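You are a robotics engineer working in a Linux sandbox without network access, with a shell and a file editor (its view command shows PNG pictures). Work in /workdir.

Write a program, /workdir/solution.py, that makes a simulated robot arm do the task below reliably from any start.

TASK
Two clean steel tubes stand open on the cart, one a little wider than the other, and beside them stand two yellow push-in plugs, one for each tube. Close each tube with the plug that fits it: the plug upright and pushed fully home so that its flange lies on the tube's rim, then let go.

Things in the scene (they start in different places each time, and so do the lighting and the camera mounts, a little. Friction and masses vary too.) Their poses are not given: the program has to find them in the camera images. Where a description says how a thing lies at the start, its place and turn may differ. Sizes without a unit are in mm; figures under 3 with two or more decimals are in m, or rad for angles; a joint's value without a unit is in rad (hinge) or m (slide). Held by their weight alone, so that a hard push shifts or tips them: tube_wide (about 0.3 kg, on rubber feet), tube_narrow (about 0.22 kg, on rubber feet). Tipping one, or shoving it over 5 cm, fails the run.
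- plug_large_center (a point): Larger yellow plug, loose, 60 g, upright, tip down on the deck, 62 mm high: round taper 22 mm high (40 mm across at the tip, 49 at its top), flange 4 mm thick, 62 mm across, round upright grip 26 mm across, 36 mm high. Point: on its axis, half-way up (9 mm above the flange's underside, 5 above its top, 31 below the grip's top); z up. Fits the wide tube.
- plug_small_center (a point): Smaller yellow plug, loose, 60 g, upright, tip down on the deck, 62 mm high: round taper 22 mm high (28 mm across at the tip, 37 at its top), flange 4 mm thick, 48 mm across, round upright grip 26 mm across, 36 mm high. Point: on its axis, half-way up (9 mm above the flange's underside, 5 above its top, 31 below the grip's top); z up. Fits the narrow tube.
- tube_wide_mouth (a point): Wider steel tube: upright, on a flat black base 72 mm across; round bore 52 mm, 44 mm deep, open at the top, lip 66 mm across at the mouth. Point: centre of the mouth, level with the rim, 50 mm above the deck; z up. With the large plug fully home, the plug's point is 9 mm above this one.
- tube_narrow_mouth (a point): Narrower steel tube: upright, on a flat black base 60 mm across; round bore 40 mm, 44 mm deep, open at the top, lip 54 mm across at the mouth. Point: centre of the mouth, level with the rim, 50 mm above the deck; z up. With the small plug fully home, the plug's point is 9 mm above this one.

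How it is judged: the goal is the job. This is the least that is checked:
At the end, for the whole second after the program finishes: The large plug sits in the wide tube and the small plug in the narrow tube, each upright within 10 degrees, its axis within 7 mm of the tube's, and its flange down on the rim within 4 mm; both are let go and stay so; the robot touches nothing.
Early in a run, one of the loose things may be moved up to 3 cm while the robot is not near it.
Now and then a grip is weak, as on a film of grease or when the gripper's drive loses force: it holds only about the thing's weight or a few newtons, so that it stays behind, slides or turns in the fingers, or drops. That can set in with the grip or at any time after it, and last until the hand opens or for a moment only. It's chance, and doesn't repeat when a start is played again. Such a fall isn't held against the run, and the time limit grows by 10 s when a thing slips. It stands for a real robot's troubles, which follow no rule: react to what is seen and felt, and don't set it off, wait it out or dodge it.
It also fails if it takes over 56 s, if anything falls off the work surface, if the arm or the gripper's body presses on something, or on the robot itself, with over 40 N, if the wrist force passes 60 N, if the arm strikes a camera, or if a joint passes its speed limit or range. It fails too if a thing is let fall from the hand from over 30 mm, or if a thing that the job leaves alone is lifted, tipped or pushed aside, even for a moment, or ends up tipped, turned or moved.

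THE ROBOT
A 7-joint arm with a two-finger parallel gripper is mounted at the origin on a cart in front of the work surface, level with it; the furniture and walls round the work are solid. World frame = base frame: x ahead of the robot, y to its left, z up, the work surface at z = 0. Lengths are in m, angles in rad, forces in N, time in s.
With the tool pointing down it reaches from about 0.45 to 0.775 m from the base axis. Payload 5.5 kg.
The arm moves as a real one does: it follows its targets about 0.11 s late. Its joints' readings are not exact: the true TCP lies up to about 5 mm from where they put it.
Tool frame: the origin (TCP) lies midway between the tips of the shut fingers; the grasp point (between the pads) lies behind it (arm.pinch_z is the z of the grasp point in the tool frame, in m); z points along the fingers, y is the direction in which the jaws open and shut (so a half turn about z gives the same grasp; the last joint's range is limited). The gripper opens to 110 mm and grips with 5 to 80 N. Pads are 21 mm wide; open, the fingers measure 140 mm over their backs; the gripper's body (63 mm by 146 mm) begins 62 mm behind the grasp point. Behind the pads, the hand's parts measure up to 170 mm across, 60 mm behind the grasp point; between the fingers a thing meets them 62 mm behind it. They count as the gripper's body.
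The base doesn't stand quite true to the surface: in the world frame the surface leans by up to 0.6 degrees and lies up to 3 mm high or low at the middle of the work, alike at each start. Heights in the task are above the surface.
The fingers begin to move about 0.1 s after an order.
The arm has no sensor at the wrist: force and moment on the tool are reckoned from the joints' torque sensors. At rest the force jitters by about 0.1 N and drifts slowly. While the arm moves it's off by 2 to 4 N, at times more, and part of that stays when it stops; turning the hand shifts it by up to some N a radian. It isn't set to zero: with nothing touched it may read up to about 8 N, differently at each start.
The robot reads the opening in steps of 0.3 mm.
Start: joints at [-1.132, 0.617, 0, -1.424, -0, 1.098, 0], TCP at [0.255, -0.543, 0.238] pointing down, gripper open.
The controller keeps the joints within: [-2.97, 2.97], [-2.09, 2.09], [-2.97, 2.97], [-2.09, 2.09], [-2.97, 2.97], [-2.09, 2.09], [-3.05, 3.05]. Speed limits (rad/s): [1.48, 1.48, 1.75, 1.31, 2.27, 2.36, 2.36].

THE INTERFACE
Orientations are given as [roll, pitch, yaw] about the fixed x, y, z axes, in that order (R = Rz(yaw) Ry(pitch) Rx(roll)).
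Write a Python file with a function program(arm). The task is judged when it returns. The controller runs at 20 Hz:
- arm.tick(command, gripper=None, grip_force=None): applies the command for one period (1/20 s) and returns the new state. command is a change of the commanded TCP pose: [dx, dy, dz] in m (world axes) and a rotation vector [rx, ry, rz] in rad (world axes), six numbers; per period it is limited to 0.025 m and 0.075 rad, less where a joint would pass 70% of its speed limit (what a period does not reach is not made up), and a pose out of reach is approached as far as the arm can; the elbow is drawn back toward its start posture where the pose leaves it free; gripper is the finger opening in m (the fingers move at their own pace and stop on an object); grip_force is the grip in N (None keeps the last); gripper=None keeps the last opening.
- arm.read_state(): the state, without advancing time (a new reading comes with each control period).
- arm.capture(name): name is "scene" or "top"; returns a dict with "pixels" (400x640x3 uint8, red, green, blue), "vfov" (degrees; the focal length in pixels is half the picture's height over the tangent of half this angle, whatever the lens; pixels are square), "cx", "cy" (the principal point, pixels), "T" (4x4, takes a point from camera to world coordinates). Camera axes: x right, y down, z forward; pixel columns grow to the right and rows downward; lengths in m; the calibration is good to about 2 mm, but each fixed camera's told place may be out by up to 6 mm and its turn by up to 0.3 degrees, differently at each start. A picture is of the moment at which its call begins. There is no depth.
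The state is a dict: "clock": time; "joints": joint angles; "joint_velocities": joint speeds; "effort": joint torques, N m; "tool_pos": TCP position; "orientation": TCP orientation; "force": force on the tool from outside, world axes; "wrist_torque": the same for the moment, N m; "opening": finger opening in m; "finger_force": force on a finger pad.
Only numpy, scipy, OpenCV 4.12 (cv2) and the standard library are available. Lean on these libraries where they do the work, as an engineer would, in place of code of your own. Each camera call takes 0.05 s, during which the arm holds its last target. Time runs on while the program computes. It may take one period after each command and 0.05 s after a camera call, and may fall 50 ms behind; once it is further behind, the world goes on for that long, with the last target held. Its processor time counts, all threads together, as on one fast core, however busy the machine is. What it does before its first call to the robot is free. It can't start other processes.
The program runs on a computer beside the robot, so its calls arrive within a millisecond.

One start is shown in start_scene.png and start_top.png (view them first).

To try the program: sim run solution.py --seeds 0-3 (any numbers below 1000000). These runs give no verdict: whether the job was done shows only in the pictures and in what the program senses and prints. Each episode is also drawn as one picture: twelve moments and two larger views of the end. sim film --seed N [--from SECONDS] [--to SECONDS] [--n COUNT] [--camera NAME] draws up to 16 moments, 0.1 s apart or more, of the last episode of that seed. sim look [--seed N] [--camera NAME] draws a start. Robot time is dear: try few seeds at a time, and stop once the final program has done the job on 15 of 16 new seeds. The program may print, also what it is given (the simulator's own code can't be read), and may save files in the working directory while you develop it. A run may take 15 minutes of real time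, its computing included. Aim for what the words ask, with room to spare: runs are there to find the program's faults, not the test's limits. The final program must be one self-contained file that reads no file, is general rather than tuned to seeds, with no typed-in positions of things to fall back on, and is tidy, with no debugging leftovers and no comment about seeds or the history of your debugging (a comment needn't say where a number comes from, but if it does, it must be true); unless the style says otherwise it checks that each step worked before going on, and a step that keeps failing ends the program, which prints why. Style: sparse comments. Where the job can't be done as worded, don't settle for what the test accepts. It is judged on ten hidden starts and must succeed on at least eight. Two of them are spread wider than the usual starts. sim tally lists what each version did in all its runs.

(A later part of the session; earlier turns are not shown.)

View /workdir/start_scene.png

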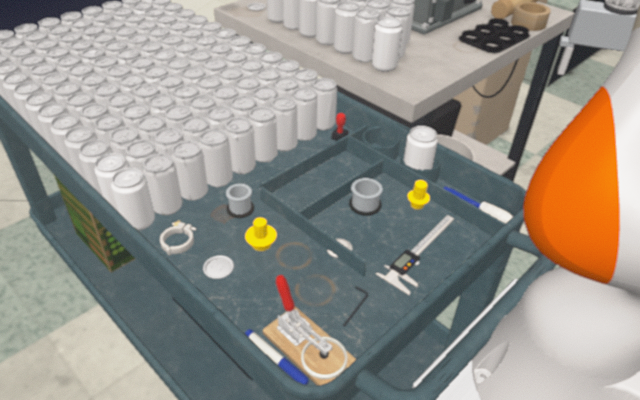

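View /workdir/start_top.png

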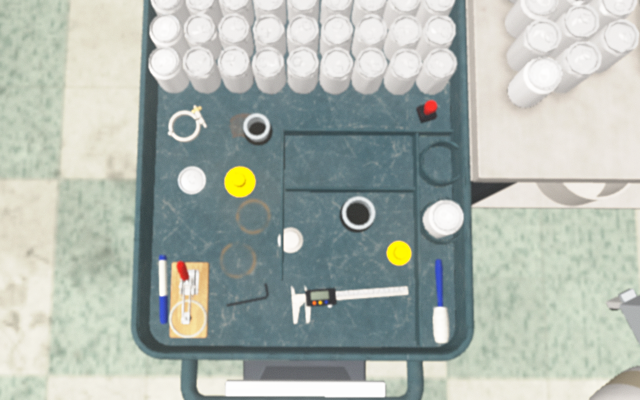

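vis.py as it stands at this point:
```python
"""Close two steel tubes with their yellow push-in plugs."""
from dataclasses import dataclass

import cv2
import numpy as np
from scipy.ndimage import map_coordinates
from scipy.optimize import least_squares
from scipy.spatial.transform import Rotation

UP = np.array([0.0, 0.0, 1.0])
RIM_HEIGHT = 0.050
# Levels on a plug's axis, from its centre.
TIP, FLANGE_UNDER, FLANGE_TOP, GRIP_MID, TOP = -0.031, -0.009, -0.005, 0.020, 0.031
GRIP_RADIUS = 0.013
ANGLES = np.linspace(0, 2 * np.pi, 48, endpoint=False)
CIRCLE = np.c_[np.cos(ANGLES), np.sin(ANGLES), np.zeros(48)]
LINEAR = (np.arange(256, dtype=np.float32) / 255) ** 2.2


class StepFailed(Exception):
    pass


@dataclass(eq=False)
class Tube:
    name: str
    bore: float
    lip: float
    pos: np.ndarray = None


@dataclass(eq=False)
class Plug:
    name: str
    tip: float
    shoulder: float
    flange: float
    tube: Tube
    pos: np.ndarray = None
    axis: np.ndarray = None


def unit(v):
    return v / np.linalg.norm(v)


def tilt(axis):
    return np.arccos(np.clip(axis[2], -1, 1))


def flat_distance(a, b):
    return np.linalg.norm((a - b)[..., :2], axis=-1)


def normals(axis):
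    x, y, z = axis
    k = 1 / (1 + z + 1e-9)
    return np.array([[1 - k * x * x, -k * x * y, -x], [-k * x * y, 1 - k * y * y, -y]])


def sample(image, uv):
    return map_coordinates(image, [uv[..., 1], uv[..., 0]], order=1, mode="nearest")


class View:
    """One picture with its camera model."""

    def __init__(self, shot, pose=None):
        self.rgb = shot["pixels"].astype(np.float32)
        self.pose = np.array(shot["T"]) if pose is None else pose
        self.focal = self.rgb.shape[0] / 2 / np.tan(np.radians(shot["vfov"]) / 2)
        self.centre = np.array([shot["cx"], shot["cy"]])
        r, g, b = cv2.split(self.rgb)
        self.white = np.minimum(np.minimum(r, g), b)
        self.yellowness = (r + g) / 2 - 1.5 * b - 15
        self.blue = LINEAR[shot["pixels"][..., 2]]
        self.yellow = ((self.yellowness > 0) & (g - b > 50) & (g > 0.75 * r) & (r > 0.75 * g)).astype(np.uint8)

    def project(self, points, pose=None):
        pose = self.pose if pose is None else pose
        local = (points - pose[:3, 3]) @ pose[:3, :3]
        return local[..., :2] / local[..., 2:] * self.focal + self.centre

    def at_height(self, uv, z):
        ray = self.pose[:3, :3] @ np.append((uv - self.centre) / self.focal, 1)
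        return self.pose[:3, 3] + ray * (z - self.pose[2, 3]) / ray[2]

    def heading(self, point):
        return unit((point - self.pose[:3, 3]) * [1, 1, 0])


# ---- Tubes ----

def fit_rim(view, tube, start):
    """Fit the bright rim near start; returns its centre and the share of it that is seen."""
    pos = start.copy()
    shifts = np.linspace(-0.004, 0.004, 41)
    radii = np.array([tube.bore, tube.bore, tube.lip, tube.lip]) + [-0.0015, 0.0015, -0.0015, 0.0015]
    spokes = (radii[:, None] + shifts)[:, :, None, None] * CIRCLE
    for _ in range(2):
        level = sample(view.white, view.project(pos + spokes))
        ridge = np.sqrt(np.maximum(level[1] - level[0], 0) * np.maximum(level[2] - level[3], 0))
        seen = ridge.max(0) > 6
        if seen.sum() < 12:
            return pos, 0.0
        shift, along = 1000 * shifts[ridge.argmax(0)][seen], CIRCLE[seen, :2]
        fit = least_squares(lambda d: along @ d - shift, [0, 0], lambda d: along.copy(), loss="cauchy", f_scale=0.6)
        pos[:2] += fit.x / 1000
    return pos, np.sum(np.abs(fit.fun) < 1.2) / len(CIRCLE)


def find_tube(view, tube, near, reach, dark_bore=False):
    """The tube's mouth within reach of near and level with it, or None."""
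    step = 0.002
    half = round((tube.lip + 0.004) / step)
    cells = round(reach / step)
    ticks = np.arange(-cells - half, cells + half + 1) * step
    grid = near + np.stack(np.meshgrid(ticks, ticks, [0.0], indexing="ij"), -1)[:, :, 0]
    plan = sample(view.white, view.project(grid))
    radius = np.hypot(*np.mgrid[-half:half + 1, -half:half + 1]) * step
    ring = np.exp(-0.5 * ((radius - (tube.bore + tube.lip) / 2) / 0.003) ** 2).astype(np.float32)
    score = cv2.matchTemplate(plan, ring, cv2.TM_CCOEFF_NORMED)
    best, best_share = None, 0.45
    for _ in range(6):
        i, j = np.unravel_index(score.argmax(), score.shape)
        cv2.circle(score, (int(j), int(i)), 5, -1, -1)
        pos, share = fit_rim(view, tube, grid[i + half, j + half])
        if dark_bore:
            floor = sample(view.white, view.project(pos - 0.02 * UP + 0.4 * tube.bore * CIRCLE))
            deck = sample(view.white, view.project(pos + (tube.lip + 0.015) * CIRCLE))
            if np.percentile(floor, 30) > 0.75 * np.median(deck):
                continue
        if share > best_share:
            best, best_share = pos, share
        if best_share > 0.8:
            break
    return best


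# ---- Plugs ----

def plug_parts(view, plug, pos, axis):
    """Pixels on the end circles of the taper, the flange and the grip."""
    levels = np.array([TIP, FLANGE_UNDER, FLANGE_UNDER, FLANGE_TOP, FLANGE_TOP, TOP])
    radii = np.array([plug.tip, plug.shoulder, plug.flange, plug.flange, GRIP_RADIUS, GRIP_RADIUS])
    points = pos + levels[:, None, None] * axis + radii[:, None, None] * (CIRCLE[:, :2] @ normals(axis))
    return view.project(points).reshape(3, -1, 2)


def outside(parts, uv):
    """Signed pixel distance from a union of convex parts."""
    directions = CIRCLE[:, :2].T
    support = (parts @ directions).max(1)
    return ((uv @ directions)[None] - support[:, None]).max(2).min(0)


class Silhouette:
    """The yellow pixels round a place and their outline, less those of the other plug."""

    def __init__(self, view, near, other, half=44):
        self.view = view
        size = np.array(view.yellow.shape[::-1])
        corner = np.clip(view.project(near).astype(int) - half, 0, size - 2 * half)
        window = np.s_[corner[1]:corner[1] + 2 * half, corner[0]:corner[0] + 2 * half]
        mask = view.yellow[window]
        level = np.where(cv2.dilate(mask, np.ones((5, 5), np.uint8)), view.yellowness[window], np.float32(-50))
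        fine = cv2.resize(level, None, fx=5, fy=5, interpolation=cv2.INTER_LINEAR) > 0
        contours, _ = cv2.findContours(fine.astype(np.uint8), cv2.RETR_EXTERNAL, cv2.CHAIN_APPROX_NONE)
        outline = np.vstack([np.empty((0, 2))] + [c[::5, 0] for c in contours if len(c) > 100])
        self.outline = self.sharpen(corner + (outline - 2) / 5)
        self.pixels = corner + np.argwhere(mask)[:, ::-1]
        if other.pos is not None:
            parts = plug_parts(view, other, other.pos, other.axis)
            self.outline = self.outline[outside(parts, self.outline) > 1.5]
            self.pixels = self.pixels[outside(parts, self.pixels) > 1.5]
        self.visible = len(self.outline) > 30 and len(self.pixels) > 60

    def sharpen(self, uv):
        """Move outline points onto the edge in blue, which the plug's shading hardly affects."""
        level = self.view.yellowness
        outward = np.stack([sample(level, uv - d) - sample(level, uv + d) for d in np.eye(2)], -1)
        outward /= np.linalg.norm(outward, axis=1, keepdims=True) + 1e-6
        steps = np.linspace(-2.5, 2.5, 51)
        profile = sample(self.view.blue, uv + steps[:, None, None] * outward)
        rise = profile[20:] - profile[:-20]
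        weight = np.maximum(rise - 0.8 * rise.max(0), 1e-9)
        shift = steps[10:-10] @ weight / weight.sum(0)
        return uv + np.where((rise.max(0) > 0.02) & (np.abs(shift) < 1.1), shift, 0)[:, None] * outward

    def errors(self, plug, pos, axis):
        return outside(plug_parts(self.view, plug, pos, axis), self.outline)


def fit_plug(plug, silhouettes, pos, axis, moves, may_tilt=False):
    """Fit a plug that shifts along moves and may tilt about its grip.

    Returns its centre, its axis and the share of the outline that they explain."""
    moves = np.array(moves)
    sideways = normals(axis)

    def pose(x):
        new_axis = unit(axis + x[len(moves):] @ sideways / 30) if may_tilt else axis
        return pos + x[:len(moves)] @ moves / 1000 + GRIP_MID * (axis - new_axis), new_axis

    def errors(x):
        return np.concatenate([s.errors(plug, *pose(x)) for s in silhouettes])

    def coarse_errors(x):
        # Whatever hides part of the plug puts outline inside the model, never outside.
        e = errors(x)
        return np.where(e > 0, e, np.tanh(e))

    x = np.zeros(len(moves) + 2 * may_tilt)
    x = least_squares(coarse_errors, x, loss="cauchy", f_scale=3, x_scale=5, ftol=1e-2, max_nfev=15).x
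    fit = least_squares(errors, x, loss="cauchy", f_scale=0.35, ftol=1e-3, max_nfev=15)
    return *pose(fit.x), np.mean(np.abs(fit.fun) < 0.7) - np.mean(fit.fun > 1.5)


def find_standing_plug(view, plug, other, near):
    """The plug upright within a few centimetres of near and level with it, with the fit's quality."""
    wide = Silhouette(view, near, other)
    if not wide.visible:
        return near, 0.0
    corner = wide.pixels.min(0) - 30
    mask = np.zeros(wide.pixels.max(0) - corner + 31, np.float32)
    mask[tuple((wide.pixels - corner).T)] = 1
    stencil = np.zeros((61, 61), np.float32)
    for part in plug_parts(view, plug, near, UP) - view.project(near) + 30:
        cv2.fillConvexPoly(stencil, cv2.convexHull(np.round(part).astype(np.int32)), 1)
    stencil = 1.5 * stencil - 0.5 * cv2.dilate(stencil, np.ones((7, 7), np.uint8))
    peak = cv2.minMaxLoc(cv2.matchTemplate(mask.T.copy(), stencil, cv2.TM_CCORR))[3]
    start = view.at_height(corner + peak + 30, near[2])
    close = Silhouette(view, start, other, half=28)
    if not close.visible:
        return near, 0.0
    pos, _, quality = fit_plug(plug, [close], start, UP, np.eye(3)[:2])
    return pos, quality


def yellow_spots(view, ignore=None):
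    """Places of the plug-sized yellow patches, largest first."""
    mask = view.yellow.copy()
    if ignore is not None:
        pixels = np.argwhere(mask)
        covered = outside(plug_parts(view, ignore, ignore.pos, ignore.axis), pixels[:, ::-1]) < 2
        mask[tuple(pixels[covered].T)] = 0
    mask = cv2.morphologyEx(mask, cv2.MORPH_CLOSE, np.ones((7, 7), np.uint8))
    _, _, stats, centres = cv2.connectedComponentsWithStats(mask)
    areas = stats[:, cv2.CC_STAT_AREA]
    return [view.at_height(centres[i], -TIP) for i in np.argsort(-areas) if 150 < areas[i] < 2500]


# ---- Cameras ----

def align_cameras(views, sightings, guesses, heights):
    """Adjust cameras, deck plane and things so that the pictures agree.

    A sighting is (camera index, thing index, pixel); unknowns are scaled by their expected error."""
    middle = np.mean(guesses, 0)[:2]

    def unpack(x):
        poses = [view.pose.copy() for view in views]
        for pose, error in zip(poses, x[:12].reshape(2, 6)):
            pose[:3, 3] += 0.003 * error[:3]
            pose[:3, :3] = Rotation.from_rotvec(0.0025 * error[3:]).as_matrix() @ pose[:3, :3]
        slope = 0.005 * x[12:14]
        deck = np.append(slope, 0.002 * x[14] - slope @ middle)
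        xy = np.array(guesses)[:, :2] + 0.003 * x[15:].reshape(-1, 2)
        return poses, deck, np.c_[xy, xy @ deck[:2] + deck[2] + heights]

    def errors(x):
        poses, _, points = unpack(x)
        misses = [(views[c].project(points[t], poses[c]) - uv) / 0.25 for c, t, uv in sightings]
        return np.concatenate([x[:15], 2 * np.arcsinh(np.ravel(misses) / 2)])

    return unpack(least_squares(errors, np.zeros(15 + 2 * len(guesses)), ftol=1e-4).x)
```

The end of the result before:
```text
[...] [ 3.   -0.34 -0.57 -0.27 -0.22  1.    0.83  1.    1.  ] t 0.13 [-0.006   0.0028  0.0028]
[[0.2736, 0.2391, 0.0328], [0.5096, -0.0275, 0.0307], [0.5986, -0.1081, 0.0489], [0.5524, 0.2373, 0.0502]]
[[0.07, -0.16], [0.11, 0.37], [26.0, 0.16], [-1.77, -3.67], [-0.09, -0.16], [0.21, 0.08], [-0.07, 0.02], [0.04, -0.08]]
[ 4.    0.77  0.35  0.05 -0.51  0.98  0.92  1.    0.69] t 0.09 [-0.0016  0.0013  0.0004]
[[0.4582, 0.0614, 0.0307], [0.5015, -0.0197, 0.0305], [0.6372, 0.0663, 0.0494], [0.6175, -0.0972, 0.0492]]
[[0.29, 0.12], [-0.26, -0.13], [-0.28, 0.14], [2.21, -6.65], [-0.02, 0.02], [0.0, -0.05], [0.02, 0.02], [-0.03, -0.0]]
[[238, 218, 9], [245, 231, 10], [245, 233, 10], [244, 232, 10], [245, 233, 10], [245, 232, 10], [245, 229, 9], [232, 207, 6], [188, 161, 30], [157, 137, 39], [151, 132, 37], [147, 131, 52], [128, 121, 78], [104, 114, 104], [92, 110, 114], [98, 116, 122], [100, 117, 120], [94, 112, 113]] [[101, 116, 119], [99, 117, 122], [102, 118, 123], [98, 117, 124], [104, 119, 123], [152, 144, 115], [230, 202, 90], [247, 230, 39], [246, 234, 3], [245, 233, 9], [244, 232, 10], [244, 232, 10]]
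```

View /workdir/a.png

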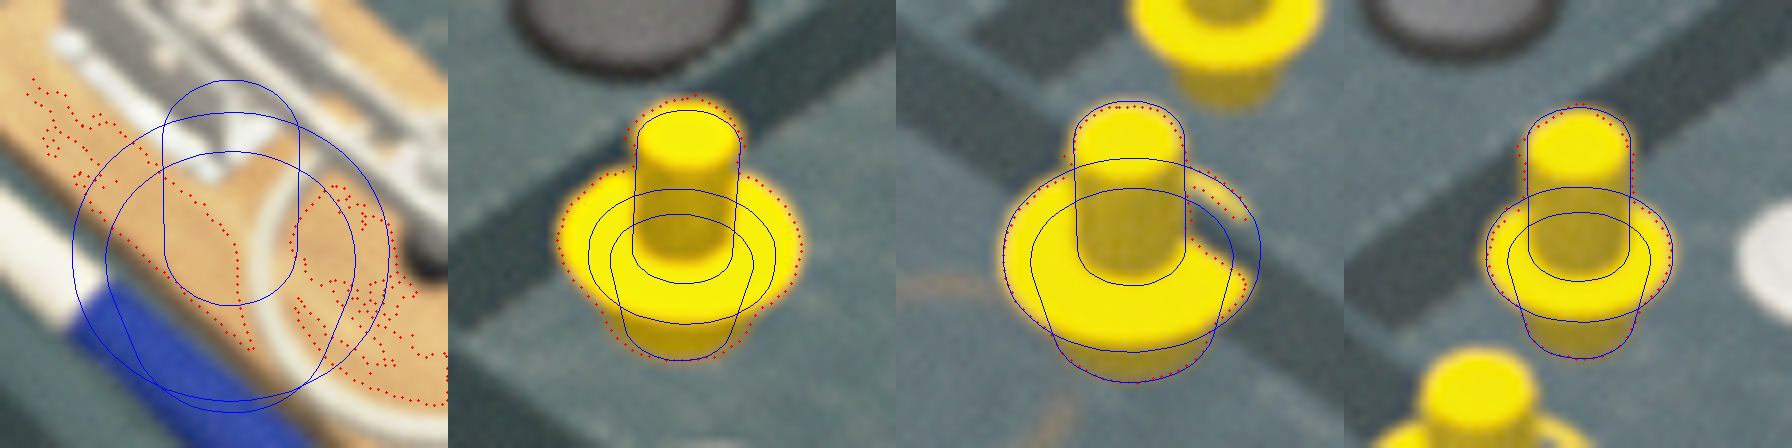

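```bash
cd /workdir; sed -i 's/((self.yellowness > 0) & (g - b > 50)/((b < 0.45 * g) \& (g - b > 50)/' vis.py
cat > rest.py <<'E'


def hand_offset(view, pos, rot, opening):
    """Where the picture shows the hand relative to pos, across the line of sight; None if unclear."""
    side = np.sign(rot.apply([1, 0, 0]) @ (view.pose[:3, 3] - pos))
    edges = []
    for s in (-1, 1):
        pad = s * (opening / 2 + 0.003)
        # Start, end, and the direction in which the picture gets brighter.
        edges.append(([0.0105, pad, -0.004], [0.0105, pad, -0.036], [0, s, 0]))
        edges.append(([0.0315, s * 0.035, BODY_EDGE], [0.0315, s * 0.068, BODY_EDGE], [0, 0, -1]))
    points = pos + rot.apply(np.vstack([np.linspace(a, b, 10) for a, b, _ in edges]) * [side, 1, 1])
    brighter = 0.0015 * rot.apply(np.repeat([e[2] for e in edges], 10, 0))
    sight = unit(pos + 0.07 * UP - view.pose[:3, 3])
    across = unit(np.cross(sight, UP))
    ticks = np.linspace(-0.015, 0.015, 61)
    shifts = (ticks[:, None, None] * across + ticks[:, None] * np.cross(across, sight)).reshape(-1, 1, 3)
    light, dark = (sample(view.white, view.project(points + shifts + d)) for d in (brighter, -brighter))
    contrast = (light - dark).reshape(-1, 4, 10).mean(2)
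    best = contrast.sum(1).argmax()
    return shifts[best, 0] if contrast[best].min() > 5 else None


class Clutter:
    """Height map of whatever both cameras show standing on the deck."""

    CELL = 0.005
    CORNER = np.array([0.0, -0.8])
    SHAPE = (220, 320)

    def __init__(self, views, things):
        self.xy = self.CORNER + self.CELL * np.moveaxis(np.indices(self.SHAPE), 0, -1)
        nearest = np.min([flat_distance(self.xy, p[:2]) for p in things], 0)
        around = self.xy[nearest < 0.1]
        masks = []
        for view in views:
            smooth = cv2.blur(view.rgb, (3, 3))
            hue = smooth[..., 0] / (smooth[..., 1] + 1)
            deck = np.median(sample(hue, view.project(np.c_[around, np.zeros(len(around))])))
            masks.append((hue > (1 + deck) / 2).astype(np.float32))
        self.height = np.zeros(self.SHAPE, np.float32)
        solid = (nearest > 0.045) & (nearest < 0.35)
        for z in np.arange(0.05, 0.135, 0.01):
            points = np.c_[self.xy[solid], np.full(solid.sum(), z)]
            solid[solid] = np.all([sample(m, v.project(points)) > 0.5 for m, v in zip(masks, views)], 0)
            self.height[solid] = z
        self.height = cv2.morphologyEx(self.height, cv2.MORPH_OPEN, np.ones((3, 3), np.uint8))

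    def with_posts(self, posts):
        """Height lookup, with a margin, that also knows the posts (centre, radius, top)."""
        height = self.height.copy()
        for centre, radius, top in posts:
            covered = flat_distance(self.xy, centre[:2]) < radius
            height[covered] = np.maximum(height[covered], top)
        height = cv2.dilate(height, cv2.getStructuringElement(cv2.MORPH_ELLIPSE, (5, 5)))

        def lookup(points):
            cell = np.round((points[..., :2] - self.CORNER) / self.CELL).astype(int)
            cell = np.clip(cell, 0, np.array(self.SHAPE) - 1)
            return height[cell[..., 0], cell[..., 1]]

        return lookup


# ---- Arm ----

def swing_and_spin(rot):
    """A tool orientation as a lean (x, y) after a spin about the vertical."""
    back = -rot.apply(UP)
    swing = np.cross(UP, back) / np.sinc(tilt(back) / np.pi)
    return swing + (Rotation.from_rotvec(-swing) * rot * DOWN.inv()).as_rotvec()


def tool_rotation(angles):
    return Rotation.from_rotvec(angles * [1, 1, 0]) * Rotation.from_rotvec(angles * UP) * DOWN


def turn_onto(a, b):
    return Rotation.align_vectors([b], [a])[0]


def arc(a, b, shares):
    """Points between a and b on a path that curves round the base."""
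    ends = np.array([[np.hypot(*p[:2]), np.arctan2(p[1], p[0]), p[2]] for p in (a, b)])
    r, angle, z = (ends[0] + np.outer(shares, ends[1] - ends[0])).T
    return np.c_[r * np.cos(angle), r * np.sin(angle), z]


def joint_excess(pos, rot):
    """How far, in rad, tool poses lie outside the arm's comfortable joint ranges."""
    wrist = pos - rot.apply(WRIST_TO_TCP * UP) - SHOULDER_HEIGHT * UP
    bend = (np.sum(wrist ** 2, 1) - UPPER_ARM ** 2 - FOREARM ** 2) / (2 * UPPER_ARM * FOREARM)
    elbow = np.arccos(np.clip(bend, -1, 1))
    pitch = np.arctan2(np.hypot(*wrist.T[:2]), wrist[:, 2]) + elbow / 2
    forearm = Rotation.from_euler("ZY", np.c_[np.arctan2(wrist[:, 1], wrist[:, 0]), pitch])
    q5, q6, q7 = (forearm.inv() * rot).as_euler("ZYZ").T
    return np.maximum([elbow - 2.07, 0.4 - elbow, abs(q5) - 2.0, 0.25 - q6, q6 - 2.0, abs(q7) - 2.7], 0).sum(0)


def hand_points(opening):
    def box(x, y, z):
        return np.stack(np.meshgrid(x, y, z), -1).reshape(-1, 3)

    fingers = box([-0.0105, 0.0105], np.outer([-1, 1], opening / 2 + np.array([0, 0.015])), [0, -0.025, -0.05])
    body = box(np.linspace(-0.032, 0.032, 4), np.linspace(-0.075, 0.075, 9), [-0.072, -0.11, -0.15])
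    wrist = [radius * CIRCLE[::4] - back * UP for radius, back in ((0.055, 0.17), (0.075, 0.23), (0.085, 0.3))]
    return np.vstack([fingers, body, *wrist])


def pose_costs(pos, rot, heights):
    """Zero for tool poses that are in reach and clear of everything; 1 or more is unsafe."""
    points = pos[:, None] + hand_points(OPENING) @ rot.as_matrix().transpose(0, 2, 1)
    ground = heights(points)
    overlap = np.where(ground > 0, np.clip(ground + 0.005 - points[..., 2], 0, 0.01), 0).sum(1)
    return 30 * overlap + 30 * joint_excess(pos, rot)


class Hand:
    """Tool motions in the cameras' frame, which lies offset from the arm's own."""

    def __init__(self, arm):
        self.arm = arm
        self.state = arm.read_state()
        self.offset = np.zeros(3)
        self.holding = False

    @property
    def pos(self):
        return self.state["tool_pos"] + self.offset

    @property
    def rot(self):
        return Rotation.from_euler("xyz", self.state["orientation"])

    def tick(self, command=(0,) * 6, **gripper):
        self.state = self.arm.tick(command, **gripper)

    def settle(self):
        for count in range(20):
            before = self.state["joints"]
            self.tick()
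            if count >= 2 and np.abs(self.state["joints"] - before).max() < 2e-4:
                return

    def lost_load(self):
        return self.holding and self.state["opening"] < GRIP_RADIUS

    def move(self, pos, rot=None, speed=0.5, touch=None):
        """Go to a pose. With touch, stop at that force and return whether it was felt."""
        rot = self.rot if rot is None else rot
        rest = self.state["force"]
        for _ in range(3):
            felt = self.follow(pos, rot, speed, rest, touch or BUMP_FORCE)
            if self.lost_load():
                self.holding = False
                raise Slipped("the plug slipped out of the fingers")
            if felt and not touch:
                raise StepFailed("the hand ran into something")
            if felt or (np.linalg.norm(self.pos - pos) < 0.0015 and (rot * self.rot.inv()).magnitude() < 0.02):
                return felt
        raise StepFailed("the arm cannot reach a pose it needs")

    def follow(self, pos, rot, speed, rest, force_limit):
        start, end = swing_and_spin(self.rot), swing_and_spin(rot)
        length = np.linalg.norm(np.diff(arc(self.pos, pos, np.linspace(0, 1, 9)), axis=0), axis=1).sum()
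        turn = np.linalg.norm(end - start)
        cruise = max(length / speed, turn / 1.1, PERIOD)
        ramp = max(length / 1.0, turn / 3.0) / cruise
        if ramp > cruise:
            ramp = cruise = np.sqrt(ramp * cruise)
        pace = np.convolve(np.ones(int(np.ceil(cruise / PERIOD))), np.ones(int(ramp / PERIOD) + 1))
        shares = np.append(0, np.cumsum(pace) / pace.sum())
        rots = tool_rotation(start + np.outer(shares, end - start))
        commands = np.c_[np.diff(arc(self.pos, pos, shares), axis=0), (rots[1:] * rots[:-1].inv()).as_rotvec()]
        felt = False
        for count, command in enumerate(commands):
            self.tick(command)
            felt = np.linalg.norm(self.state["force"] - rest) > force_limit
            if felt:
                # Take back the part of the motion that the arm has yet to make.
                self.tick(-commands[max(count - 1, 0):count + 1].sum(0))
            if felt or self.lost_load():
                break
        self.settle()
        return felt

    def rise(self, z, speed=0.3):
        if self.pos[2] < z - 0.002:
            self.move(np.append(self.pos[:2], z), speed=speed)

    def work_fingers(self, opening):
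        for count in range(30):
            before = self.state["opening"]
            self.tick(gripper=opening, grip_force=GRIP_FORCE)
            now = self.state["opening"]
            if abs(now - opening) < 0.002 or (count > 4 and abs(now - before) < 1e-4):
                return

    def grip(self):
        self.work_fingers(0.0)
        if abs(self.state["opening"] - 2 * GRIP_RADIUS) > 0.004:
            raise StepFailed("the fingers did not close on the plug's grip")
        self.holding = True

    def release(self):
        self.holding = False
        self.work_fingers(OPENING)

    def back_off(self):
        self.move(self.pos - self.rot.apply(0.04 * UP), speed=0.2)


# ---- The job ----

class Job:
    def __init__(self, arm):
        self.arm = arm
        self.hand = Hand(arm)
        self.home = self.hand.pos, self.hand.rot
        self.plugs = [Plug("large plug", 0.020, 0.0245, 0.031, Tube("wide tube", 0.026, 0.033)),
                      Plug("small plug", 0.014, 0.0185, 0.024, Tube("narrow tube", 0.020, 0.027))]
        self.camera_poses = {}
        self.deck = np.zeros(3)
        self.clutter = None
        self.in_hand = None

    def look(self, name="scene"):
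        return View(self.arm.capture(name), self.camera_poses.get(name))

    def other(self, plug):
        return self.plugs[plug is self.plugs[0]]

    def above_deck(self, point, height):
        return np.append(point[:2], self.deck @ np.append(point[:2], 1) + height)

    def heights(self, plug):
        other = self.other(plug)
        posts = [(p.tube.pos, p.tube.lip, p.tube.pos[2]) for p in self.plugs]
        posts.append((other.pos, other.flange, other.pos[2] + other.flange * np.sin(tilt(other.axis))))
        posts.append((other.pos + GRIP_MID * other.axis, 0.016, other.pos[2] + TOP))
        return self.clutter.with_posts(posts)

    def facing(self, point):
        """Tool down, with the scene camera looking between the fingers."""
        x, y = (point - self.camera_poses["scene"][:3, 3])[:2]
        return tool_rotation(np.arctan2(y, x) * UP)

    @staticmethod
    def seated(plug):
        miss = plug.pos + FLANGE_UNDER * UP - plug.tube.pos
        return np.hypot(*miss[:2]) < 0.006 and abs(miss[2]) < 0.003 and tilt(plug.axis) < np.radians(7)

    def first_survey(self):
        views = top, scene = [View(self.arm.capture(name)) for name in ("top", "scene")]
        spots = [p for p in yellow_spots(top) if 0.35 < np.hypot(*p[:2]) < 0.85]
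        if len(spots) < 2:
            raise StepFailed("the two plugs are not both in view")
        for plug, spot in zip(self.plugs, spots):
            plug.pos, plug.axis = spot, UP
        for plug in self.plugs:
            plug.pos, quality = find_standing_plug(top, plug, self.other(plug), plug.pos)
            middle = top.at_height(top.centre, RIM_HEIGHT)
            plug.tube.pos = find_tube(top, plug.tube, middle, 0.36, dark_bore=True)
            if quality < MIN_QUALITY or plug.tube.pos is None:
                raise StepFailed(f"cannot make out the {plug.name} and its tube")
        things = self.plugs + [plug.tube for plug in self.plugs]
        guesses = [thing.pos for thing in things]
        sightings = [(0, i, top.project(pos)) for i, pos in enumerate(guesses)]
        for plug in self.plugs:
            plug.pos, _ = find_standing_plug(scene, plug, self.other(plug), plug.pos)
        for i, plug in enumerate(self.plugs):
            pos, quality = find_standing_plug(scene, plug, self.other(plug), guesses[i])
            if quality > MIN_QUALITY:
                sightings.append((1, i, scene.project(pos)))
            pos = find_tube(scene, plug.tube, plug.tube.pos, 0.03)
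            if pos is not None:
                sightings.append((1, 2 + i, scene.project(pos)))
        if len(sightings) < 6:
            raise StepFailed("the scene camera shows too little of the work")
        poses, self.deck, points = align_cameras(views, sightings, guesses, [-TIP] * 2 + [RIM_HEIGHT] * 2)
        top.pose, scene.pose = poses
        self.camera_poses = {"top": top.pose, "scene": scene.pose}
        for thing, point in zip(things, points):
            thing.pos = point
        self.clutter = Clutter(views, points)

    def survey(self, last_handled):
        """Clear the cameras' view and find the tubes and plugs again, however the plugs lie."""
        self.hand.rise(TRAVEL_HEIGHT)
        self.hand.move(*self.home)
        views = [self.look("top"), self.look()]
        for plug in (last_handled, self.other(last_handled)):
            self.locate_plug(plug, views)
            if not self.seated(plug):
                self.locate_tube(plug.tube, views[0])

    def locate_tube(self, tube, view):
        pos = find_tube(view, tube, tube.pos, 0.04)
        if pos is not None and flat_distance(pos, tube.pos) > 0.0015:
            tube.pos = pos
        return pos is not None

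    def locate_plug(self, plug, views):
        other = self.other(plug)
        spots = yellow_spots(views[0], ignore=other)
        if not spots:
            raise StepFailed(f"the {plug.name} is out of sight")
        silhouettes = [s for s in (Silhouette(view, spots[0], other) for view in views) if s.visible]
        if len(silhouettes) < 2:
            raise StepFailed(f"the {plug.name} is hidden from a camera")
        rests = [(UP, -TIP), (UP, RIM_HEIGHT - FLANGE_UNDER)]
        for lean, height in lying_poses(plug):
            rests += [(np.sin(lean) * way + np.cos(lean) * UP, height) for way in CIRCLE[::4]]
        pixel = views[0].project(spots[0])
        starts = [(views[0].at_height(pixel, height) + 0.005 * axis * [1, 1, 0], axis) for axis, height in rests]
        starts.sort(key=lambda start: sum(np.abs(s.errors(plug, *start)).mean() for s in silhouettes))
        fits = []
        for start in starts[:8]:
            fits.append(fit_plug(plug, silhouettes, *start, np.eye(3), may_tilt=True))
            if fits[-1][2] > 0.8:
                break
        plug.pos, plug.axis, quality = max(fits, key=lambda fit: fit[2])
        if quality < MIN_QUALITY:
            raise StepFailed(f"cannot make out how the {plug.name} lies")

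    def note_grasp(self, plug):
        self.in_hand = self.hand.rot.inv().apply([plug.pos - self.hand.pos, plug.axis])

    def check_held(self, plug, view):
        """Measure the held plug, which may have slid down or turned between the pads."""
        lever, axis = self.hand.rot.apply(self.in_hand)
        expected = self.hand.pos + lever
        silhouette = Silhouette(view, expected, self.other(plug), half=30)
        if not silhouette.visible:
            raise StepFailed(f"the {plug.name} is not seen in the hand")
        moves = [np.cross(view.heading(expected), UP), UP]
        fit = fit_plug(plug, [silhouette], expected, axis, moves)
        turned = fit_plug(plug, [silhouette], fit[0], axis, moves, may_tilt=True)
        if turned[1] @ axis < np.cos(np.radians(4)) and turned[2] > fit[2] + 0.05:
            fit = turned
        if fit[2] < MIN_QUALITY:
            raise StepFailed(f"the {plug.name} does not sit properly in the hand")
        plug.pos, plug.axis = fit[:2]
        self.note_grasp(plug)

    def tool_pose(self, pos, axis):
        """The tool pose that puts the held plug at pos along axis with the least turn."""
        rot = turn_onto(self.hand.rot.apply(self.in_hand[1]), axis) * self.hand.rot
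        return pos - rot.apply(self.in_hand[0]), rot

    def approach(self, plug):
        """Hover over the plug and see where hand and plug really are."""
        hand = self.hand
        hover = plug.pos + 0.075 * UP
        route = arc(hand.pos, hover, np.linspace(0, 1, 40))
        clear = self.heights(plug)(route[:, None] + 0.04 * CIRCLE[::6]).max(1) + 0.025
        hand.tick(gripper=OPENING)
        if np.any(route[:, 2] < clear):
            hand.rise(clear.max())
            hover[2] = max(hover[2], clear.max())
        hand.move(hover, self.facing(hover))
        view = self.look()
        shift = hand_offset(view, hand.state["tool_pos"], hand.rot, hand.state["opening"])
        if shift is not None:
            hand.offset = shift
        standing = self.above_deck(plug.pos, -TIP)
        if tilt(plug.axis) < np.radians(6) and abs(plug.pos[2] - standing[2]) < 0.003:
            pos, quality = find_standing_plug(view, plug, self.other(plug), standing)
            if quality < MIN_QUALITY:
                raise StepFailed(f"the {plug.name} is not standing where it was")
            plug.pos, plug.axis = pos, UP

    def grasp(self, plug, rots, costs, heights):
        """Close on the plug's grip in the best of the given tool orientations."""
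        pinch = plug.pos + GRIP_MID * plug.axis
        pinch[2] = max(pinch[2], self.above_deck(pinch, 0.022)[2])
        places = pinch - rots.apply(self.arm.pinch_z * UP)
        risks = pose_costs(places, rots, heights)
        best = int(np.argmin(risks + costs))
        pos, rot = places[best], rots[best]
        before = pos - rot.apply(0.045 * UP)
        if (rot * self.hand.rot.inv()).magnitude() > 0.1 or flat_distance(before, self.hand.pos) > 0.01:
            self.hand.move(np.append(before[:2], max(before[2], self.hand.pos[2])), rot)
        self.hand.move(before, rot)
        if self.hand.move(pos, rot, speed=0.07, touch=12):
            raise StepFailed(f"the hand met something on the way to the {plug.name}")
        self.hand.grip()
        jaw = rot.apply([0, 1, 0])
        plug.pos = plug.pos + jaw * (jaw @ (self.hand.pos - plug.pos))
        self.note_grasp(plug)

    def pick(self, plug):
        spins = np.radians(np.arange(-90, 91, 15))
        rots = turn_onto(UP, plug.axis) * Rotation.from_rotvec(np.outer(spins, UP)) * self.facing(plug.pos)
        self.grasp(plug, rots, 0.1 * np.abs(spins), self.heights(plug))
        start = plug.pos[2]
        self.hand.move(self.hand.pos + 0.014 * plug.axis, speed=0.06)
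        self.check_held(plug, self.look())
        if plug.pos[2] < start + 0.007:
            raise Slipped(f"the {plug.name} stayed behind")

    def carry(self, plug):
        hand = self.hand
        route = arc(plug.pos, plug.tube.pos, np.linspace(0, 1, 40))
        swept = route[:, None, None] + np.array([0.0, 0.025, 0.05])[:, None, None] * CIRCLE[::4]
        level = self.heights(plug)(swept).max() + 0.02 - TIP
        hand.rise(hand.pos[2] + level - plug.pos[2], speed=0.15)
        rot = self.facing(plug.tube.pos)
        hand.move(np.append(plug.tube.pos[:2], level) - rot.apply(self.in_hand[0]), rot, speed=CARRY_SPEED)

    def insert(self, plug):
        hand, tube = self.hand, plug.tube
        view = self.look()
        self.check_held(plug, view)
        if not self.locate_tube(tube, view):
            raise StepFailed(f"the {tube.name} is not where it was")
        hand.move(*self.tool_pose(tube.pos + (0.005 - TIP) * UP, UP), speed=0.1)
        self.check_held(plug, self.look())
        hand.move(*self.tool_pose(tube.pos + (0.003 - TIP) * UP, UP), speed=0.05)
        seat = tube.pos - FLANGE_UNDER * UP
        for _ in range(3):
            pos, rot = self.tool_pose(seat, UP)
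            if not hand.move(pos + 0.003 * UP, rot, speed=0.03, touch=PUSH_FORCE):
                hand.move(pos - 0.004 * UP, rot, speed=0.006, touch=PUSH_FORCE)
            self.check_held(plug, self.look())
            if self.seated(plug):
                hand.release()
                hand.back_off()
                return
            hand.move(hand.pos + 0.006 * UP, speed=0.05)
        raise StepFailed(f"the {plug.name} does not go home")

    def stand_up(self, plug):
        """Take a fallen plug by its grip and set it down again."""
        way = unit(plug.axis * [1, 1, 0])
        leans = np.tile(np.radians(np.arange(-10, 56, 5)), 2)
        spins = np.arctan2(way[1], way[0]) + np.repeat([0, np.pi], len(leans) // 2)
        rots = tool_rotation(np.outer(leans, np.cross(UP, way)) + np.outer(spins, UP))
        askew = tilt(plug.axis) - leans
        self.grasp(plug, rots, 0.3 * np.maximum(leans, askew) + 10 * np.maximum(askew - 1.75, 0), self.heights(plug))
        self.set_down(plug)

    def set_down(self, plug):
        """Put the held plug on a free spot: upright if the hand can, else lying with its grip raised."""
        hand, heights = self.hand, self.heights(plug)
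        here = hand.pos + hand.rot.apply(self.in_hand[0])
        spots = here + np.vstack([np.zeros(3)] + [r * CIRCLE[::6] for r in (0.04, 0.08, 0.12)])
        crowding = (heights(spots[:, None] + np.vstack([0.02 * CIRCLE, 0.04 * CIRCLE])) > 0).mean(1)
        remoteness = np.maximum(np.abs(np.hypot(*spots.T[:2]) - 0.56) - 0.09, 0)
        top = self.look("top")
        spot_costs = 10 * crowding + 30 * remoteness + 2 * flat_distance(spots, here) + self.clutter.litter(spots)
        lean, lying_height = lying_poses(plug)[0]
        outward = unit(here * [1, 1, 0])
        spins = ANGLES[::2] - np.pi
        turns = Rotation.from_rotvec(np.outer(spins, UP))
        options = []
        for axis, height, turn_costs in ((UP, -TIP, 0.1 * np.abs(spins)),
                                         (np.sin(lean) * outward + np.cos(lean) * UP, lying_height,
                                          1.5 + 0.3 * np.abs(spins))):
            rots = turns * self.tool_pose(here, axis)[1]
            for spot, spot_cost in zip(spots, spot_costs):
                rest = self.above_deck(spot, height)
                costs = pose_costs(rest - rots.apply(self.in_hand[0]), rots, heights) + turn_costs + spot_cost
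                best = int(costs.argmin())
                options.append((costs[best], rest, rots[best]))
        _, rest, rot = min(options, key=lambda option: option[0])
        pos = rest - rot.apply(self.in_hand[0])
        if flat_distance(rest, here) > 0.005 or (rot * hand.rot.inv()).magnitude() > 0.2:
            route = arc(here, rest, np.linspace(0, 1, 10))
            level = heights(route[:, None] + 0.04 * CIRCLE[::4]).max() + 0.075
            hand.rise(level, speed=0.15)
            hand.move(np.append(pos[:2], hand.pos[2]), rot, speed=CARRY_SPEED)
        if not hand.move(pos + 0.008 * UP, rot, speed=0.08, touch=12):
            hand.move(pos - 0.008 * UP, rot, speed=0.012, touch=6)
        plug.pos, plug.axis = rest, rot.apply(self.in_hand[1])
        hand.release()
        hand.back_off()

    def close_tube(self, plug):
        self.approach(plug)
        if tilt(plug.axis) > FALLEN_TILT:
            self.stand_up(plug)
            self.hand.rise(0.11)
            if tilt(plug.axis) > FALLEN_TILT:
                raise StepFailed(f"the {plug.name} needs a second turn to stand")
            self.approach(plug)
        self.pick(plug)
        self.carry(plug)
        self.insert(plug)

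    def free_hand(self, plug):
        if self.hand.holding and not self.hand.lost_load():
            try:
                return self.set_down(plug)
            except Slipped as trouble:
                print(f"While setting it down, {trouble}.")
        self.hand.release()
        self.hand.back_off()

    def run(self):
        retry(self.first_survey)
        deadline = TIME_LIMIT
        for _ in range(MAX_ROUNDS):
            try:
                for plug in [p for p in self.plugs if not self.seated(p)]:
                    self.close_tube(plug)
                problem = "a plug is not seated after being let go"
            except StepFailed as trouble:
                problem = str(trouble)
                print(f"At {self.hand.state['clock']:.1f} s: {problem}.")
                if isinstance(trouble, Slipped):
                    deadline += SLIP_ALLOWANCE
                self.free_hand(plug)
            if self.hand.state["clock"] < deadline - 5:
                retry(lambda: self.survey(plug))
            if all(self.seated(p) for p in self.plugs):
                return
            if self.hand.state["clock"] > deadline - 8:
                raise StepFailed(f"{problem}, and there is no time to try again")
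        raise StepFailed(f"{problem}, after {MAX_ROUNDS} rounds")


def retry(step, tries=3):
    for left in reversed(range(tries)):
        try:
            return step()
        except StepFailed:
            if not left:
                raise


def program(arm):
    cv2.setNumThreads(1)
    try:
        Job(arm).run()
        print("Both tubes are closed.")
    except StepFailed as trouble:
        print(f"Giving up: {trouble}.")
E
python3 - <<'E'
s=open('vis.py').read()+open('rest.py').read()
s=s.replace("""

class StepFailed(Exception):
    pass
""","""MIN_QUALITY = 0.3
FALLEN_TILT = np.radians(40)

PERIOD = 0.05
SHOULDER_HEIGHT, UPPER_ARM, FOREARM, WRIST_TO_TCP = 0.36, 0.42, 0.40, 0.284
BODY_EDGE = -0.150  # Tool z of the edge between the gripper body's side and its lit top.
DOWN = Rotation.from_rotvec([0, np.pi, 0])
OPENING = 0.054
GRIP_FORCE, PUSH_FORCE, BUMP_FORCE = 30, 8, 25
TRAVEL_HEIGHT = 0.16
CARRY_SPEED = 0.18
TIME_LIMIT, SLIP_ALLOWANCE, MAX_ROUNDS = 56, 10, 5


class StepFailed(Exception):
    pass


class Slipped(StepFailed):
    pass
""",1)
s=s.replace('''def plug_parts(''','''def lying_poses(plug):
    """Tilt and centre height of a fallen plug resting on its flange and tip, or flange and grip."""
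    on_tip = np.pi / 2 - np.arctan2(plug.flange - plug.tip, FLANGE_UNDER - TIP)
    on_grip = np.pi / 2 + np.arctan2(plug.flange - GRIP_RADIUS, TOP - FLANGE_TOP)
    return [(lean, plug.flange * np.sin(lean) - level * np.cos(lean))
            for lean, level in ((on_tip, FLANGE_UNDER), (on_grip, FLANGE_TOP))]


def plug_parts(''',1)
s=s.replace('''        top = self.look("top")
        spot_costs''','''        spot_costs''')
s=s.replace('''np.ones((3, 3), np.uint8))

    def with_posts''','''np.ones((3, 3), np.uint8))
        covered = sample(masks[0], views[0].project(np.dstack([self.xy, np.zeros(self.SHAPE)]))) * (nearest > 0.045)
        self.covered = cv2.blur(np.maximum(covered, nearest > 0.15), (11, 11))

    def cells(self, points):
        cell = np.round((points[..., :2] - self.CORNER) / self.CELL).astype(int)
        return tuple(np.moveaxis(np.clip(cell, 0, np.array(self.SHAPE) - 1), -1, 0))

    def litter(self, points):
        """The share of the ground round each point that is not bare deck near the work."""
        return self.covered[self.cells(points)]

    def with_posts''')
a=s.index("\n        def lookup(points)");b=s.index("        return lookup\n")
s=s[:a]+"        return lambda points: height[self.cells(points)]\n"+s[b+len("        return lookup\n"):]
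s=s.replace("+ self.clutter.litter(spots)","+ 4 * self.clutter.litter(spots)")
open('solution.py','w').write(s)
E
cat > dbg_tail.py <<'E'

import pickle as _p, time as _t
_prog=program
def _wrap(name,fmt):
    f=globals()[name]
    def g(*a,**k):
        r=f(*a,**k); _L.append('%5.1f %s %s'%(_A.log[-1]['clock'],name,fmt(a,r))); return r
    globals()[name]=g
def _wm(name):
    f=getattr(Job,name)
    def g(self,*a,**k):
        try: return f(self,*a,**k)
        finally:
            ps=[a[0]] if a and isinstance(a[0],Plug) and name!='survey' else self.plugs
            _L.append('%5.1f == %s '%(_A.log[-1]['clock'],name)+' | '.join('%s pos %s tilt %.1f rel %s'%(p.name[0],mm(p.pos),np.degrees(tilt(p.axis)),mm(p.pos-p.tube.pos)) for p in ps if p.tube.pos is not None)+(' inhand %s F %s'%(mm(self.in_hand[0]),self.hand.state['force'].round(1)) if name=='check_held' else ''))
    setattr(Job,name,g)
mm=lambda v:None if v is None else (np.array(v)*1e3).round(1).tolist()
_L=[]
_wrap('hand_offset',lambda a,r:mm(r))
_wrap('find_tube',lambda a,r:(mm(r),None if r is None else (mm(r-a[2]),round(float(fit_rim(a[0],a[1],r)[1]),2))))
_wrap('fit_plug',lambda a,r:'%s d %s tilt %.1f q %.2f'%(a[0].name[0],mm(r[0]-a[2]),np.degrees(tilt(r[1])),r[2]))
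for n in 'first_survey survey approach grasp check_held insert set_down'.split(): _wm(n)
class _Arm:
    def __init__(s,a): s.a=a;s.pinch_z=a.pinch_z;s.log=[a.read_state()];s.shots=[]
    def read_state(s): return s.a.read_state()
    def tick(s,c,**k):
        r=s.a.tick(c,**k);s.log.append(r);return r
    def capture(s,n):
        r=s.a.capture(n);s.shots.append((n,s.log[-1],r));return r
def program(arm):
    global _A
    _A=_Arm(arm)
    try: _prog(_A)
    finally:
        k='%d'%(abs(_A.shots[0][2]['T'][0,3])*1e7)
        open('data/log_%s.txt'%k,'w').write('\n'.join(_L)+'\n')
        _p.dump((_A.log,_A.shots),open('data/run_%s.pkl'%k,'wb'))
        print('id',k);print('\n'.join(l for l in _L if 'hand_off' in l or '= survey' in l))
E
cat solution.py dbg_tail.py > dev.py; sim run dev.py --seeds 0-1; cat data/log_*
```

```text
seed 0: stopped at 56.00 s: out of time (56.0 s, 0.1 s of it while the program computed)
  peaks (forces smoothed over 0.04 s; joint_speed as a share of its limit): {'wrist_N': 51.84, 'joint_speed': 0.7}
  printed:
    At 12.5 s: the large plug does not sit properly in the hand.
    At 42.5 s: the large plug does not go home.
    id 3444671
      3.4 hand_offset [0.8, -0.1, 0.8]
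     24.4 == survey l pos [573.8, 156.9, 30.5] tilt 2.3 rel [-71.8, 76.2, -18.9] | s pos [500.9, -19.9, 30.8] tilt 1.5 rel [-116.2, 77.0, -18.4]
     27.7 hand_offset [0.8, 0.1, 0.8]
     56.0 == survey l pos [560.8, 84.4, 30.6] tilt 0.0 rel [-84.8, 3.7, -18.7] | s pos [500.9, -19.9, 30.8] tilt 1.5 rel [-116.2, 77.0, -18.4]
seed 1: stopped at 56.00 s: out of time (56.0 s, 0.08 s of it while the program computed)
  peaks (forces smoothed over 0.04 s; joint_speed as a share of its limit): {'wrist_N': 18.68, 'joint_speed': 0.7}
  printed:
    At 18.5 s: the large plug does not go home.
    id 3442138
      3.0 hand_offset [2.2, 4.4, -3.0]
     34.7 == survey l pos [592.9, -39.1, 30.4] tilt 62.2 rel [-9.2, 75.0, -19.1] | s pos [454.4, 235.0, 32.2] tilt 2.9 rel [-97.4, -2.3, -18.1]
     37.7 hand_offset [2.0, 4.4, -3.0]
seed 0 drawn, picture: /workdir/pics/film_5_0.png
seed 1 drawn, picture: /workdir/pics/film_5_1.png
2 run
  0.0 fit_plug l d [0.1, -0.9, 0.0] tilt 0.0 q 0.76
  0.0 find_tube ([594.9, -105.4, 50.0], ([81.0, -112.8, 0.0], 1.0))
  0.0 fit_plug s d [-0.5, -0.4, 0.0] tilt 0.0 q 1.00
  0.0 find_tube ([549.3, 240.3, 50.0], ([35.4, 232.8, 0.0], 1.0))
  0.0 fit_plug l d [-0.2, 1.0, 0.0] tilt 0.0 q 0.98
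  0.0 fit_plug s d [-2.5, 2.0, 0.0] tilt 0.0 q 0.97
  0.0 fit_plug l d [-0.2, 1.0, 0.0] tilt 0.0 q 0.98
  0.0 find_tube ([597.5, -105.6, 50.0], ([2.6, -0.2, 0.0], 0.85))
  0.0 fit_plug s d [-2.5, 2.0, 0.0] tilt 0.0 q 0.97
  0.0 find_tube ([551.9, 237.8, 50.0], ([2.6, -2.4, 0.0], 1.0))
  0.0 == first_survey l pos [501.3, -24.8, 31.0] tilt 0.0 rel [-96.6, 83.1, -18.6] | s pos [454.8, 234.8, 31.5] tilt 0.0 rel [-97.0, -2.5, -18.7]
  3.0 hand_offset [2.2, 4.4, -3.0]
  3.0 fit_plug l d [-2.3, 3.4, 0.0] tilt 0.0 q 0.96
  3.0 == approach l pos [501.7, -24.9, 31.0] tilt 0.0 rel [-96.2, 83.0, -18.6]
  6.6 == grasp l pos [501.7, -24.9, 31.0] tilt 0.0 rel [-96.2, 83.0, -18.6]
  7.9 fit_plug l d [0.3, 0.3, 0.9] tilt 0.0 q 0.59
  7.9 fit_plug l d [-0.1, 0.3, 0.2] tilt 1.3 q 0.61
  7.9 == check_held l pos [501.9, -24.6, 45.8] tilt 0.0 rel [-95.9, 83.3, -3.7] inhand [-0.0, 0.4, 6.6] F [ 2.3  0.1 -0.6]
 10.6 fit_plug l d [-0.3, -0.3, -1.3] tilt 0.0 q 0.65
 10.6 fit_plug l d [-3.9, 4.0, 3.5] tilt 16.2 q 0.73
 10.6 == check_held l pos [593.6, -104.2, 102.7] tilt 16.2 rel [-4.2, 3.7, 53.2] inhand [5.5, -0.3, 4.4] F [ 1.4 -1.2 -1.1]
 10.6 find_tube ([597.8, -108.0, 49.5], ([-0.1, -0.1, 0.0], 0.77))
 11.6 fit_plug l d [0.4, 0.3, 6.9] tilt 0.0 q 0.37
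 11.6 fit_plug l d [3.8, -4.4, -6.7] tilt 16.8 q 0.57
 11.6 == check_held l pos [602.0, -111.9, 85.7] tilt 16.8 rel [4.1, -4.0, 36.2] inhand [-0.1, 0.1, 5.9] F [ 1.3 -0.9 -0.2]
 14.5 fit_plug l d [-0.3, -0.3, -2.8] tilt 0.0 q 0.34
 14.5 fit_plug l d [-3.7, 4.4, 3.5] tilt 16.6 q 0.51
 14.5 == check_held l pos [594.1, -103.8, 62.0] tilt 16.6 rel [-3.8, 4.1, 12.5] inhand [5.7, -0.2, 5.1] F [-0.1  0.9  8.3]
 15.9 fit_plug l d [1.4, 1.2, -1.1] tilt 5.1 q 0.27
 15.9 fit_plug l d [-2.9, 4.6, 4.0] tilt 20.8 q 0.46
 15.9 == check_held l pos [595.1, -100.8, 66.3] tilt 20.8 rel [-2.8, 7.1, 16.7] inhand [10.4, 2.5, 1.2] F [-0.6 -0.4 -0.2]
 17.4 fit_plug l d [-1.5, -1.4, 5.9] tilt 9.4 q 0.31
 17.4 fit_plug l d [-5.4, 6.4, 12.0] tilt 35.7 q 0.47
 17.4 == check_held l pos [589.6, -99.6, 83.9] tilt 35.7 rel [-8.3, 8.3, 34.4] inhand [11.3, 0.1, -18.5] F [-0.2  0.1  6.4]
 18.5 == insert l pos [589.6, -99.6, 83.9] tilt 35.7 rel [-8.3, 8.3, 34.4]
 28.6 == set_down l pos [589.3, -19.5, 30.7] tilt 0.0 rel [-8.6, 88.4, -18.8]
 34.7 fit_plug l d [0.3, 0.2, -1.3] tilt 62.2 q 0.98
 34.7 find_tube ([602.0, -114.1, 49.5], ([4.2, -6.3, 0.0], 1.0))
 34.7 fit_plug s d [0.1, 1.1, 1.2] tilt 2.9 q 0.99
 34.7 find_tube ([551.9, 237.2, 50.2], ([0.2, -0.1, 0.0], 1.0))
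 34.7 == survey l pos [592.9, -39.1, 30.4] tilt 62.2 rel [-9.2, 75.0, -19.1] | s pos [454.4, 235.0, 32.2] tilt 2.9 rel [-97.4, -2.3, -18.1]
 37.7 hand_offset [2.0, 4.4, -3.0]
 37.7 == approach l pos [592.9, -39.1, 30.4] tilt 62.2 rel [-9.2, 75.0, -19.1]
 45.3 == grasp l pos [592.9, -39.1, 30.4] tilt 62.2 rel [-9.2, 75.1, -19.1]
 53.9 == set_down l pos [592.9, 0.9, 30.7] tilt 0.0 rel [-9.2, 115.1, -18.8]
 56.0 == approach l pos [592.9, 0.9, 30.7] tilt 0.0 rel [-9.2, 115.1, -18.8]
  0.0 fit_plug l d [0.9, 0.8, 0.0] tilt 0.0 q 0.77
  0.0 find_tube ([641.8, 68.5, 50.0], ([93.8, 43.8, 0.0], 0.98))
  0.0 fit_plug s d [-0.9, 0.6, 0.0] tilt 0.0 q 0.94
  0.0 find_tube ([621.8, -95.0, 50.0], ([73.9, -119.6, 0.0], 0.98))
  0.0 fit_plug l d [-2.4, -0.3, 0.0] tilt 0.0 q 0.33
  0.0 fit_plug s d [-1.1, 1.4, 0.0] tilt 0.0 q 0.83
  0.0 fit_plug l d [-2.3, -0.2, 0.0] tilt 0.0 q 0.63
  0.0 find_tube ([629.0, 69.2, 50.0], ([-12.8, 0.7, 0.0], 0.92))
  0.0 fit_plug s d [-1.1, 1.4, 0.0] tilt 0.0 q 0.83
  0.0 find_tube ([609.1, -93.2, 50.0], ([-12.7, 1.8, 0.0], 0.71))
  0.0 == first_survey l pos [457.8, 61.8, 30.9] tilt 0.0 rel [-179.1, -4.8, -18.4] | s pos [501.0, -20.2, 30.7] tilt 0.0 rel [-116.1, 76.6, -18.6]
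  3.4 hand_offset [0.8, -0.1, 0.8]
  3.4 fit_plug l d [-2.5, -0.1, 0.0] tilt 0.0 q 0.70
  3.4 == approach l pos [457.4, 61.7, 30.9] tilt 0.0 rel [-179.4, -4.9, -18.4]
  5.8 == grasp l pos [457.4, 61.7, 30.9] tilt 0.0 rel [-179.4, -4.9, -18.4]
  6.3 fit_plug l d [0.4, 0.3, 1.2] tilt 0.0 q 0.53
  6.3 fit_plug l d [1.2, -0.4, -2.1] tilt 4.0 q 0.56
  6.3 == check_held l pos [457.8, 62.1, 46.1] tilt 0.0 rel [-179.1, -4.6, -3.3] inhand [0.0, 0.5, 6.3] F [-1.2  2.2 -5.2]
  9.3 fit_plug l d [-0.0, -0.0, -0.3] tilt 0.0 q 0.52
  9.3 fit_plug l d [1.6, -1.1, -2.0] tilt 5.5 q 0.59
  9.3 == check_held l pos [638.4, 65.4, 97.9] tilt 5.5 rel [1.5, -1.2, 48.6] inhand [-1.9, 0.5, 8.7] F [-3.5  1.  -2.2]
  9.3 find_tube ([645.6, 80.7, 49.3], ([8.8, 14.0, 0.0], 0.79))
 10.8 fit_plug l d [-0.2, -0.3, 0.1] tilt 0.0 q 0.64
 10.8 fit_plug l d [-5.9, 4.6, 5.7] tilt 22.1 q 0.72
 10.8 == check_held l pos [639.5, 85.0, 91.1] tilt 22.1 rel [-6.2, 4.3, 41.8] inhand [6.1, 0.2, 3.7] F [-2.7 -0.6 -0.8]
 12.5 fit_plug l d [-0.1, -0.1, -3.1] tilt 0.0 q 0.25
 12.5 fit_plug l d [-8.4, 6.3, 10.7] tilt 31.6 q 0.30
 12.5 == check_held l pos [639.5, 85.0, 91.1] tilt 22.1 rel [-6.2, 4.3, 41.8] inhand [6.1, 0.2, 3.7] F [-4.5  2.  -0.4]
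 12.5 == insert l pos [639.5, 85.0, 91.1] tilt 22.1 rel [-6.2, 4.3, 41.8]
 18.4 == set_down l pos [560.8, 165.5, 30.6] tilt 0.0 rel [-84.8, 84.9, -18.7]
 24.4 fit_plug l d [1.5, 0.6, -0.5] tilt 2.3 q 0.95
 24.4 find_tube ([646.3, 79.5, 49.3], ([0.7, -1.2, 0.0], 1.0))
 24.4 fit_plug s d [0.5, -0.1, -0.2] tilt 1.5 q 0.94
 24.4 find_tube ([617.2, -97.0, 49.2], ([0.0, -0.2, 0.0], 1.0))
 24.4 == survey l pos [573.8, 156.9, 30.5] tilt 2.3 rel [-71.8, 76.2, -18.9] | s pos [500.9, -19.9, 30.8] tilt 1.5 rel [-116.2, 77.0, -18.4]
 27.7 hand_offset [0.8, 0.1, 0.8]
 27.7 fit_plug l d [-2.4, 0.8, 0.0] tilt 0.0 q 0.93
 27.7 == approach l pos [574.1, 157.1, 30.6] tilt 0.0 rel [-71.5, 76.4, -18.7]
 31.0 == grasp l pos [574.1, 157.1, 30.6] tilt 0.0 rel [-71.5, 76.4, -18.7]
 32.3 fit_plug l d [0.0, 0.1, -0.2] tilt 0.0 q 0.59
 32.3 fit_plug l d [0.6, -0.3, -1.0] tilt 2.1 q 0.60
 32.3 == check_held l pos [574.2, 157.1, 44.4] tilt 0.0 rel [-71.5, 76.5, -4.9] inhand [-0.0, 0.1, 7.7] F [-1.8  1.9 -4.4]
 34.2 fit_plug l d [-0.1, -0.1, 0.2] tilt 0.0 q 0.60
 34.2 fit_plug l d [1.3, -0.6, -1.7] tilt 4.2 q 0.63
 34.2 == check_held l pos [645.5, 80.5, 100.5] tilt 0.0 rel [-0.1, -0.1, 51.1] inhand [-0.0, -0.1, 7.6] F [-3.2  1.  -2.8]
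 34.2 find_tube ([646.5, 79.9, 49.3], ([0.9, -0.7, 0.0], 0.77))
 34.8 fit_plug l d [-0.0, -0.0, -1.1] tilt 0.0 q 0.69
 34.8 fit_plug l d [0.7, -0.6, -0.5] tilt 2.8 q 0.66
 34.8 == check_held l pos [645.6, 80.7, 84.3] tilt 0.0 rel [-0.0, -0.0, 34.9] inhand [-0.0, -0.1, 8.6] F [-2.6  1.4 -0.8]
 37.1 fit_plug l d [0.2, 0.3, -1.0] tilt 0.0 q 0.28
 37.1 fit_plug l d [-6.3, 4.9, 5.3] tilt 23.5 q 0.48
 37.1 == check_held l pos [639.7, 85.8, 61.8] tilt 23.5 rel [-6.0, 5.2, 12.4] inhand [8.0, 0.4, 4.4] F [-5.6  0.5  6.8]
 39.0 fit_plug l d [-0.0, -0.0, -1.4] tilt 11.0 q 0.31
 39.0 fit_plug l d [-4.1, 3.0, 4.8] tilt 26.4 q 0.38
 39.0 == check_held l pos [638.5, 86.3, 67.5] tilt 26.4 rel [-7.2, 5.6, 18.2] inhand [12.2, 0.5, 0.0] F [-1.7  0.6 -1.1]
 41.2 fit_plug l d [0.2, 0.2, 5.6] tilt 16.1 q 0.30
 41.2 fit_plug l d [-5.8, 4.3, 5.6] tilt 39.6 q 0.32
 41.2 == check_held l pos [641.1, 84.4, 73.9] tilt 16.1 rel [-4.5, 3.7, 24.6] inhand [10.0, 0.7, -5.2] F [-1.4  0.8  0.9]
 42.5 == insert l pos [641.1, 84.4, 73.9] tilt 16.1 rel [-4.5, 3.7, 24.6]
 50.4 == set_down l pos [560.8, 84.4, 30.6] tilt 0.0 rel [-84.8, 3.7, -18.7]
 56.0 == survey l pos [560.8, 84.4, 30.6] tilt 0.0 rel [-84.8, 3.7, -18.7] | s pos [500.9, -19.9, 30.8] tilt 1.5 rel [-116.2, 77.0, -18.4]
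```

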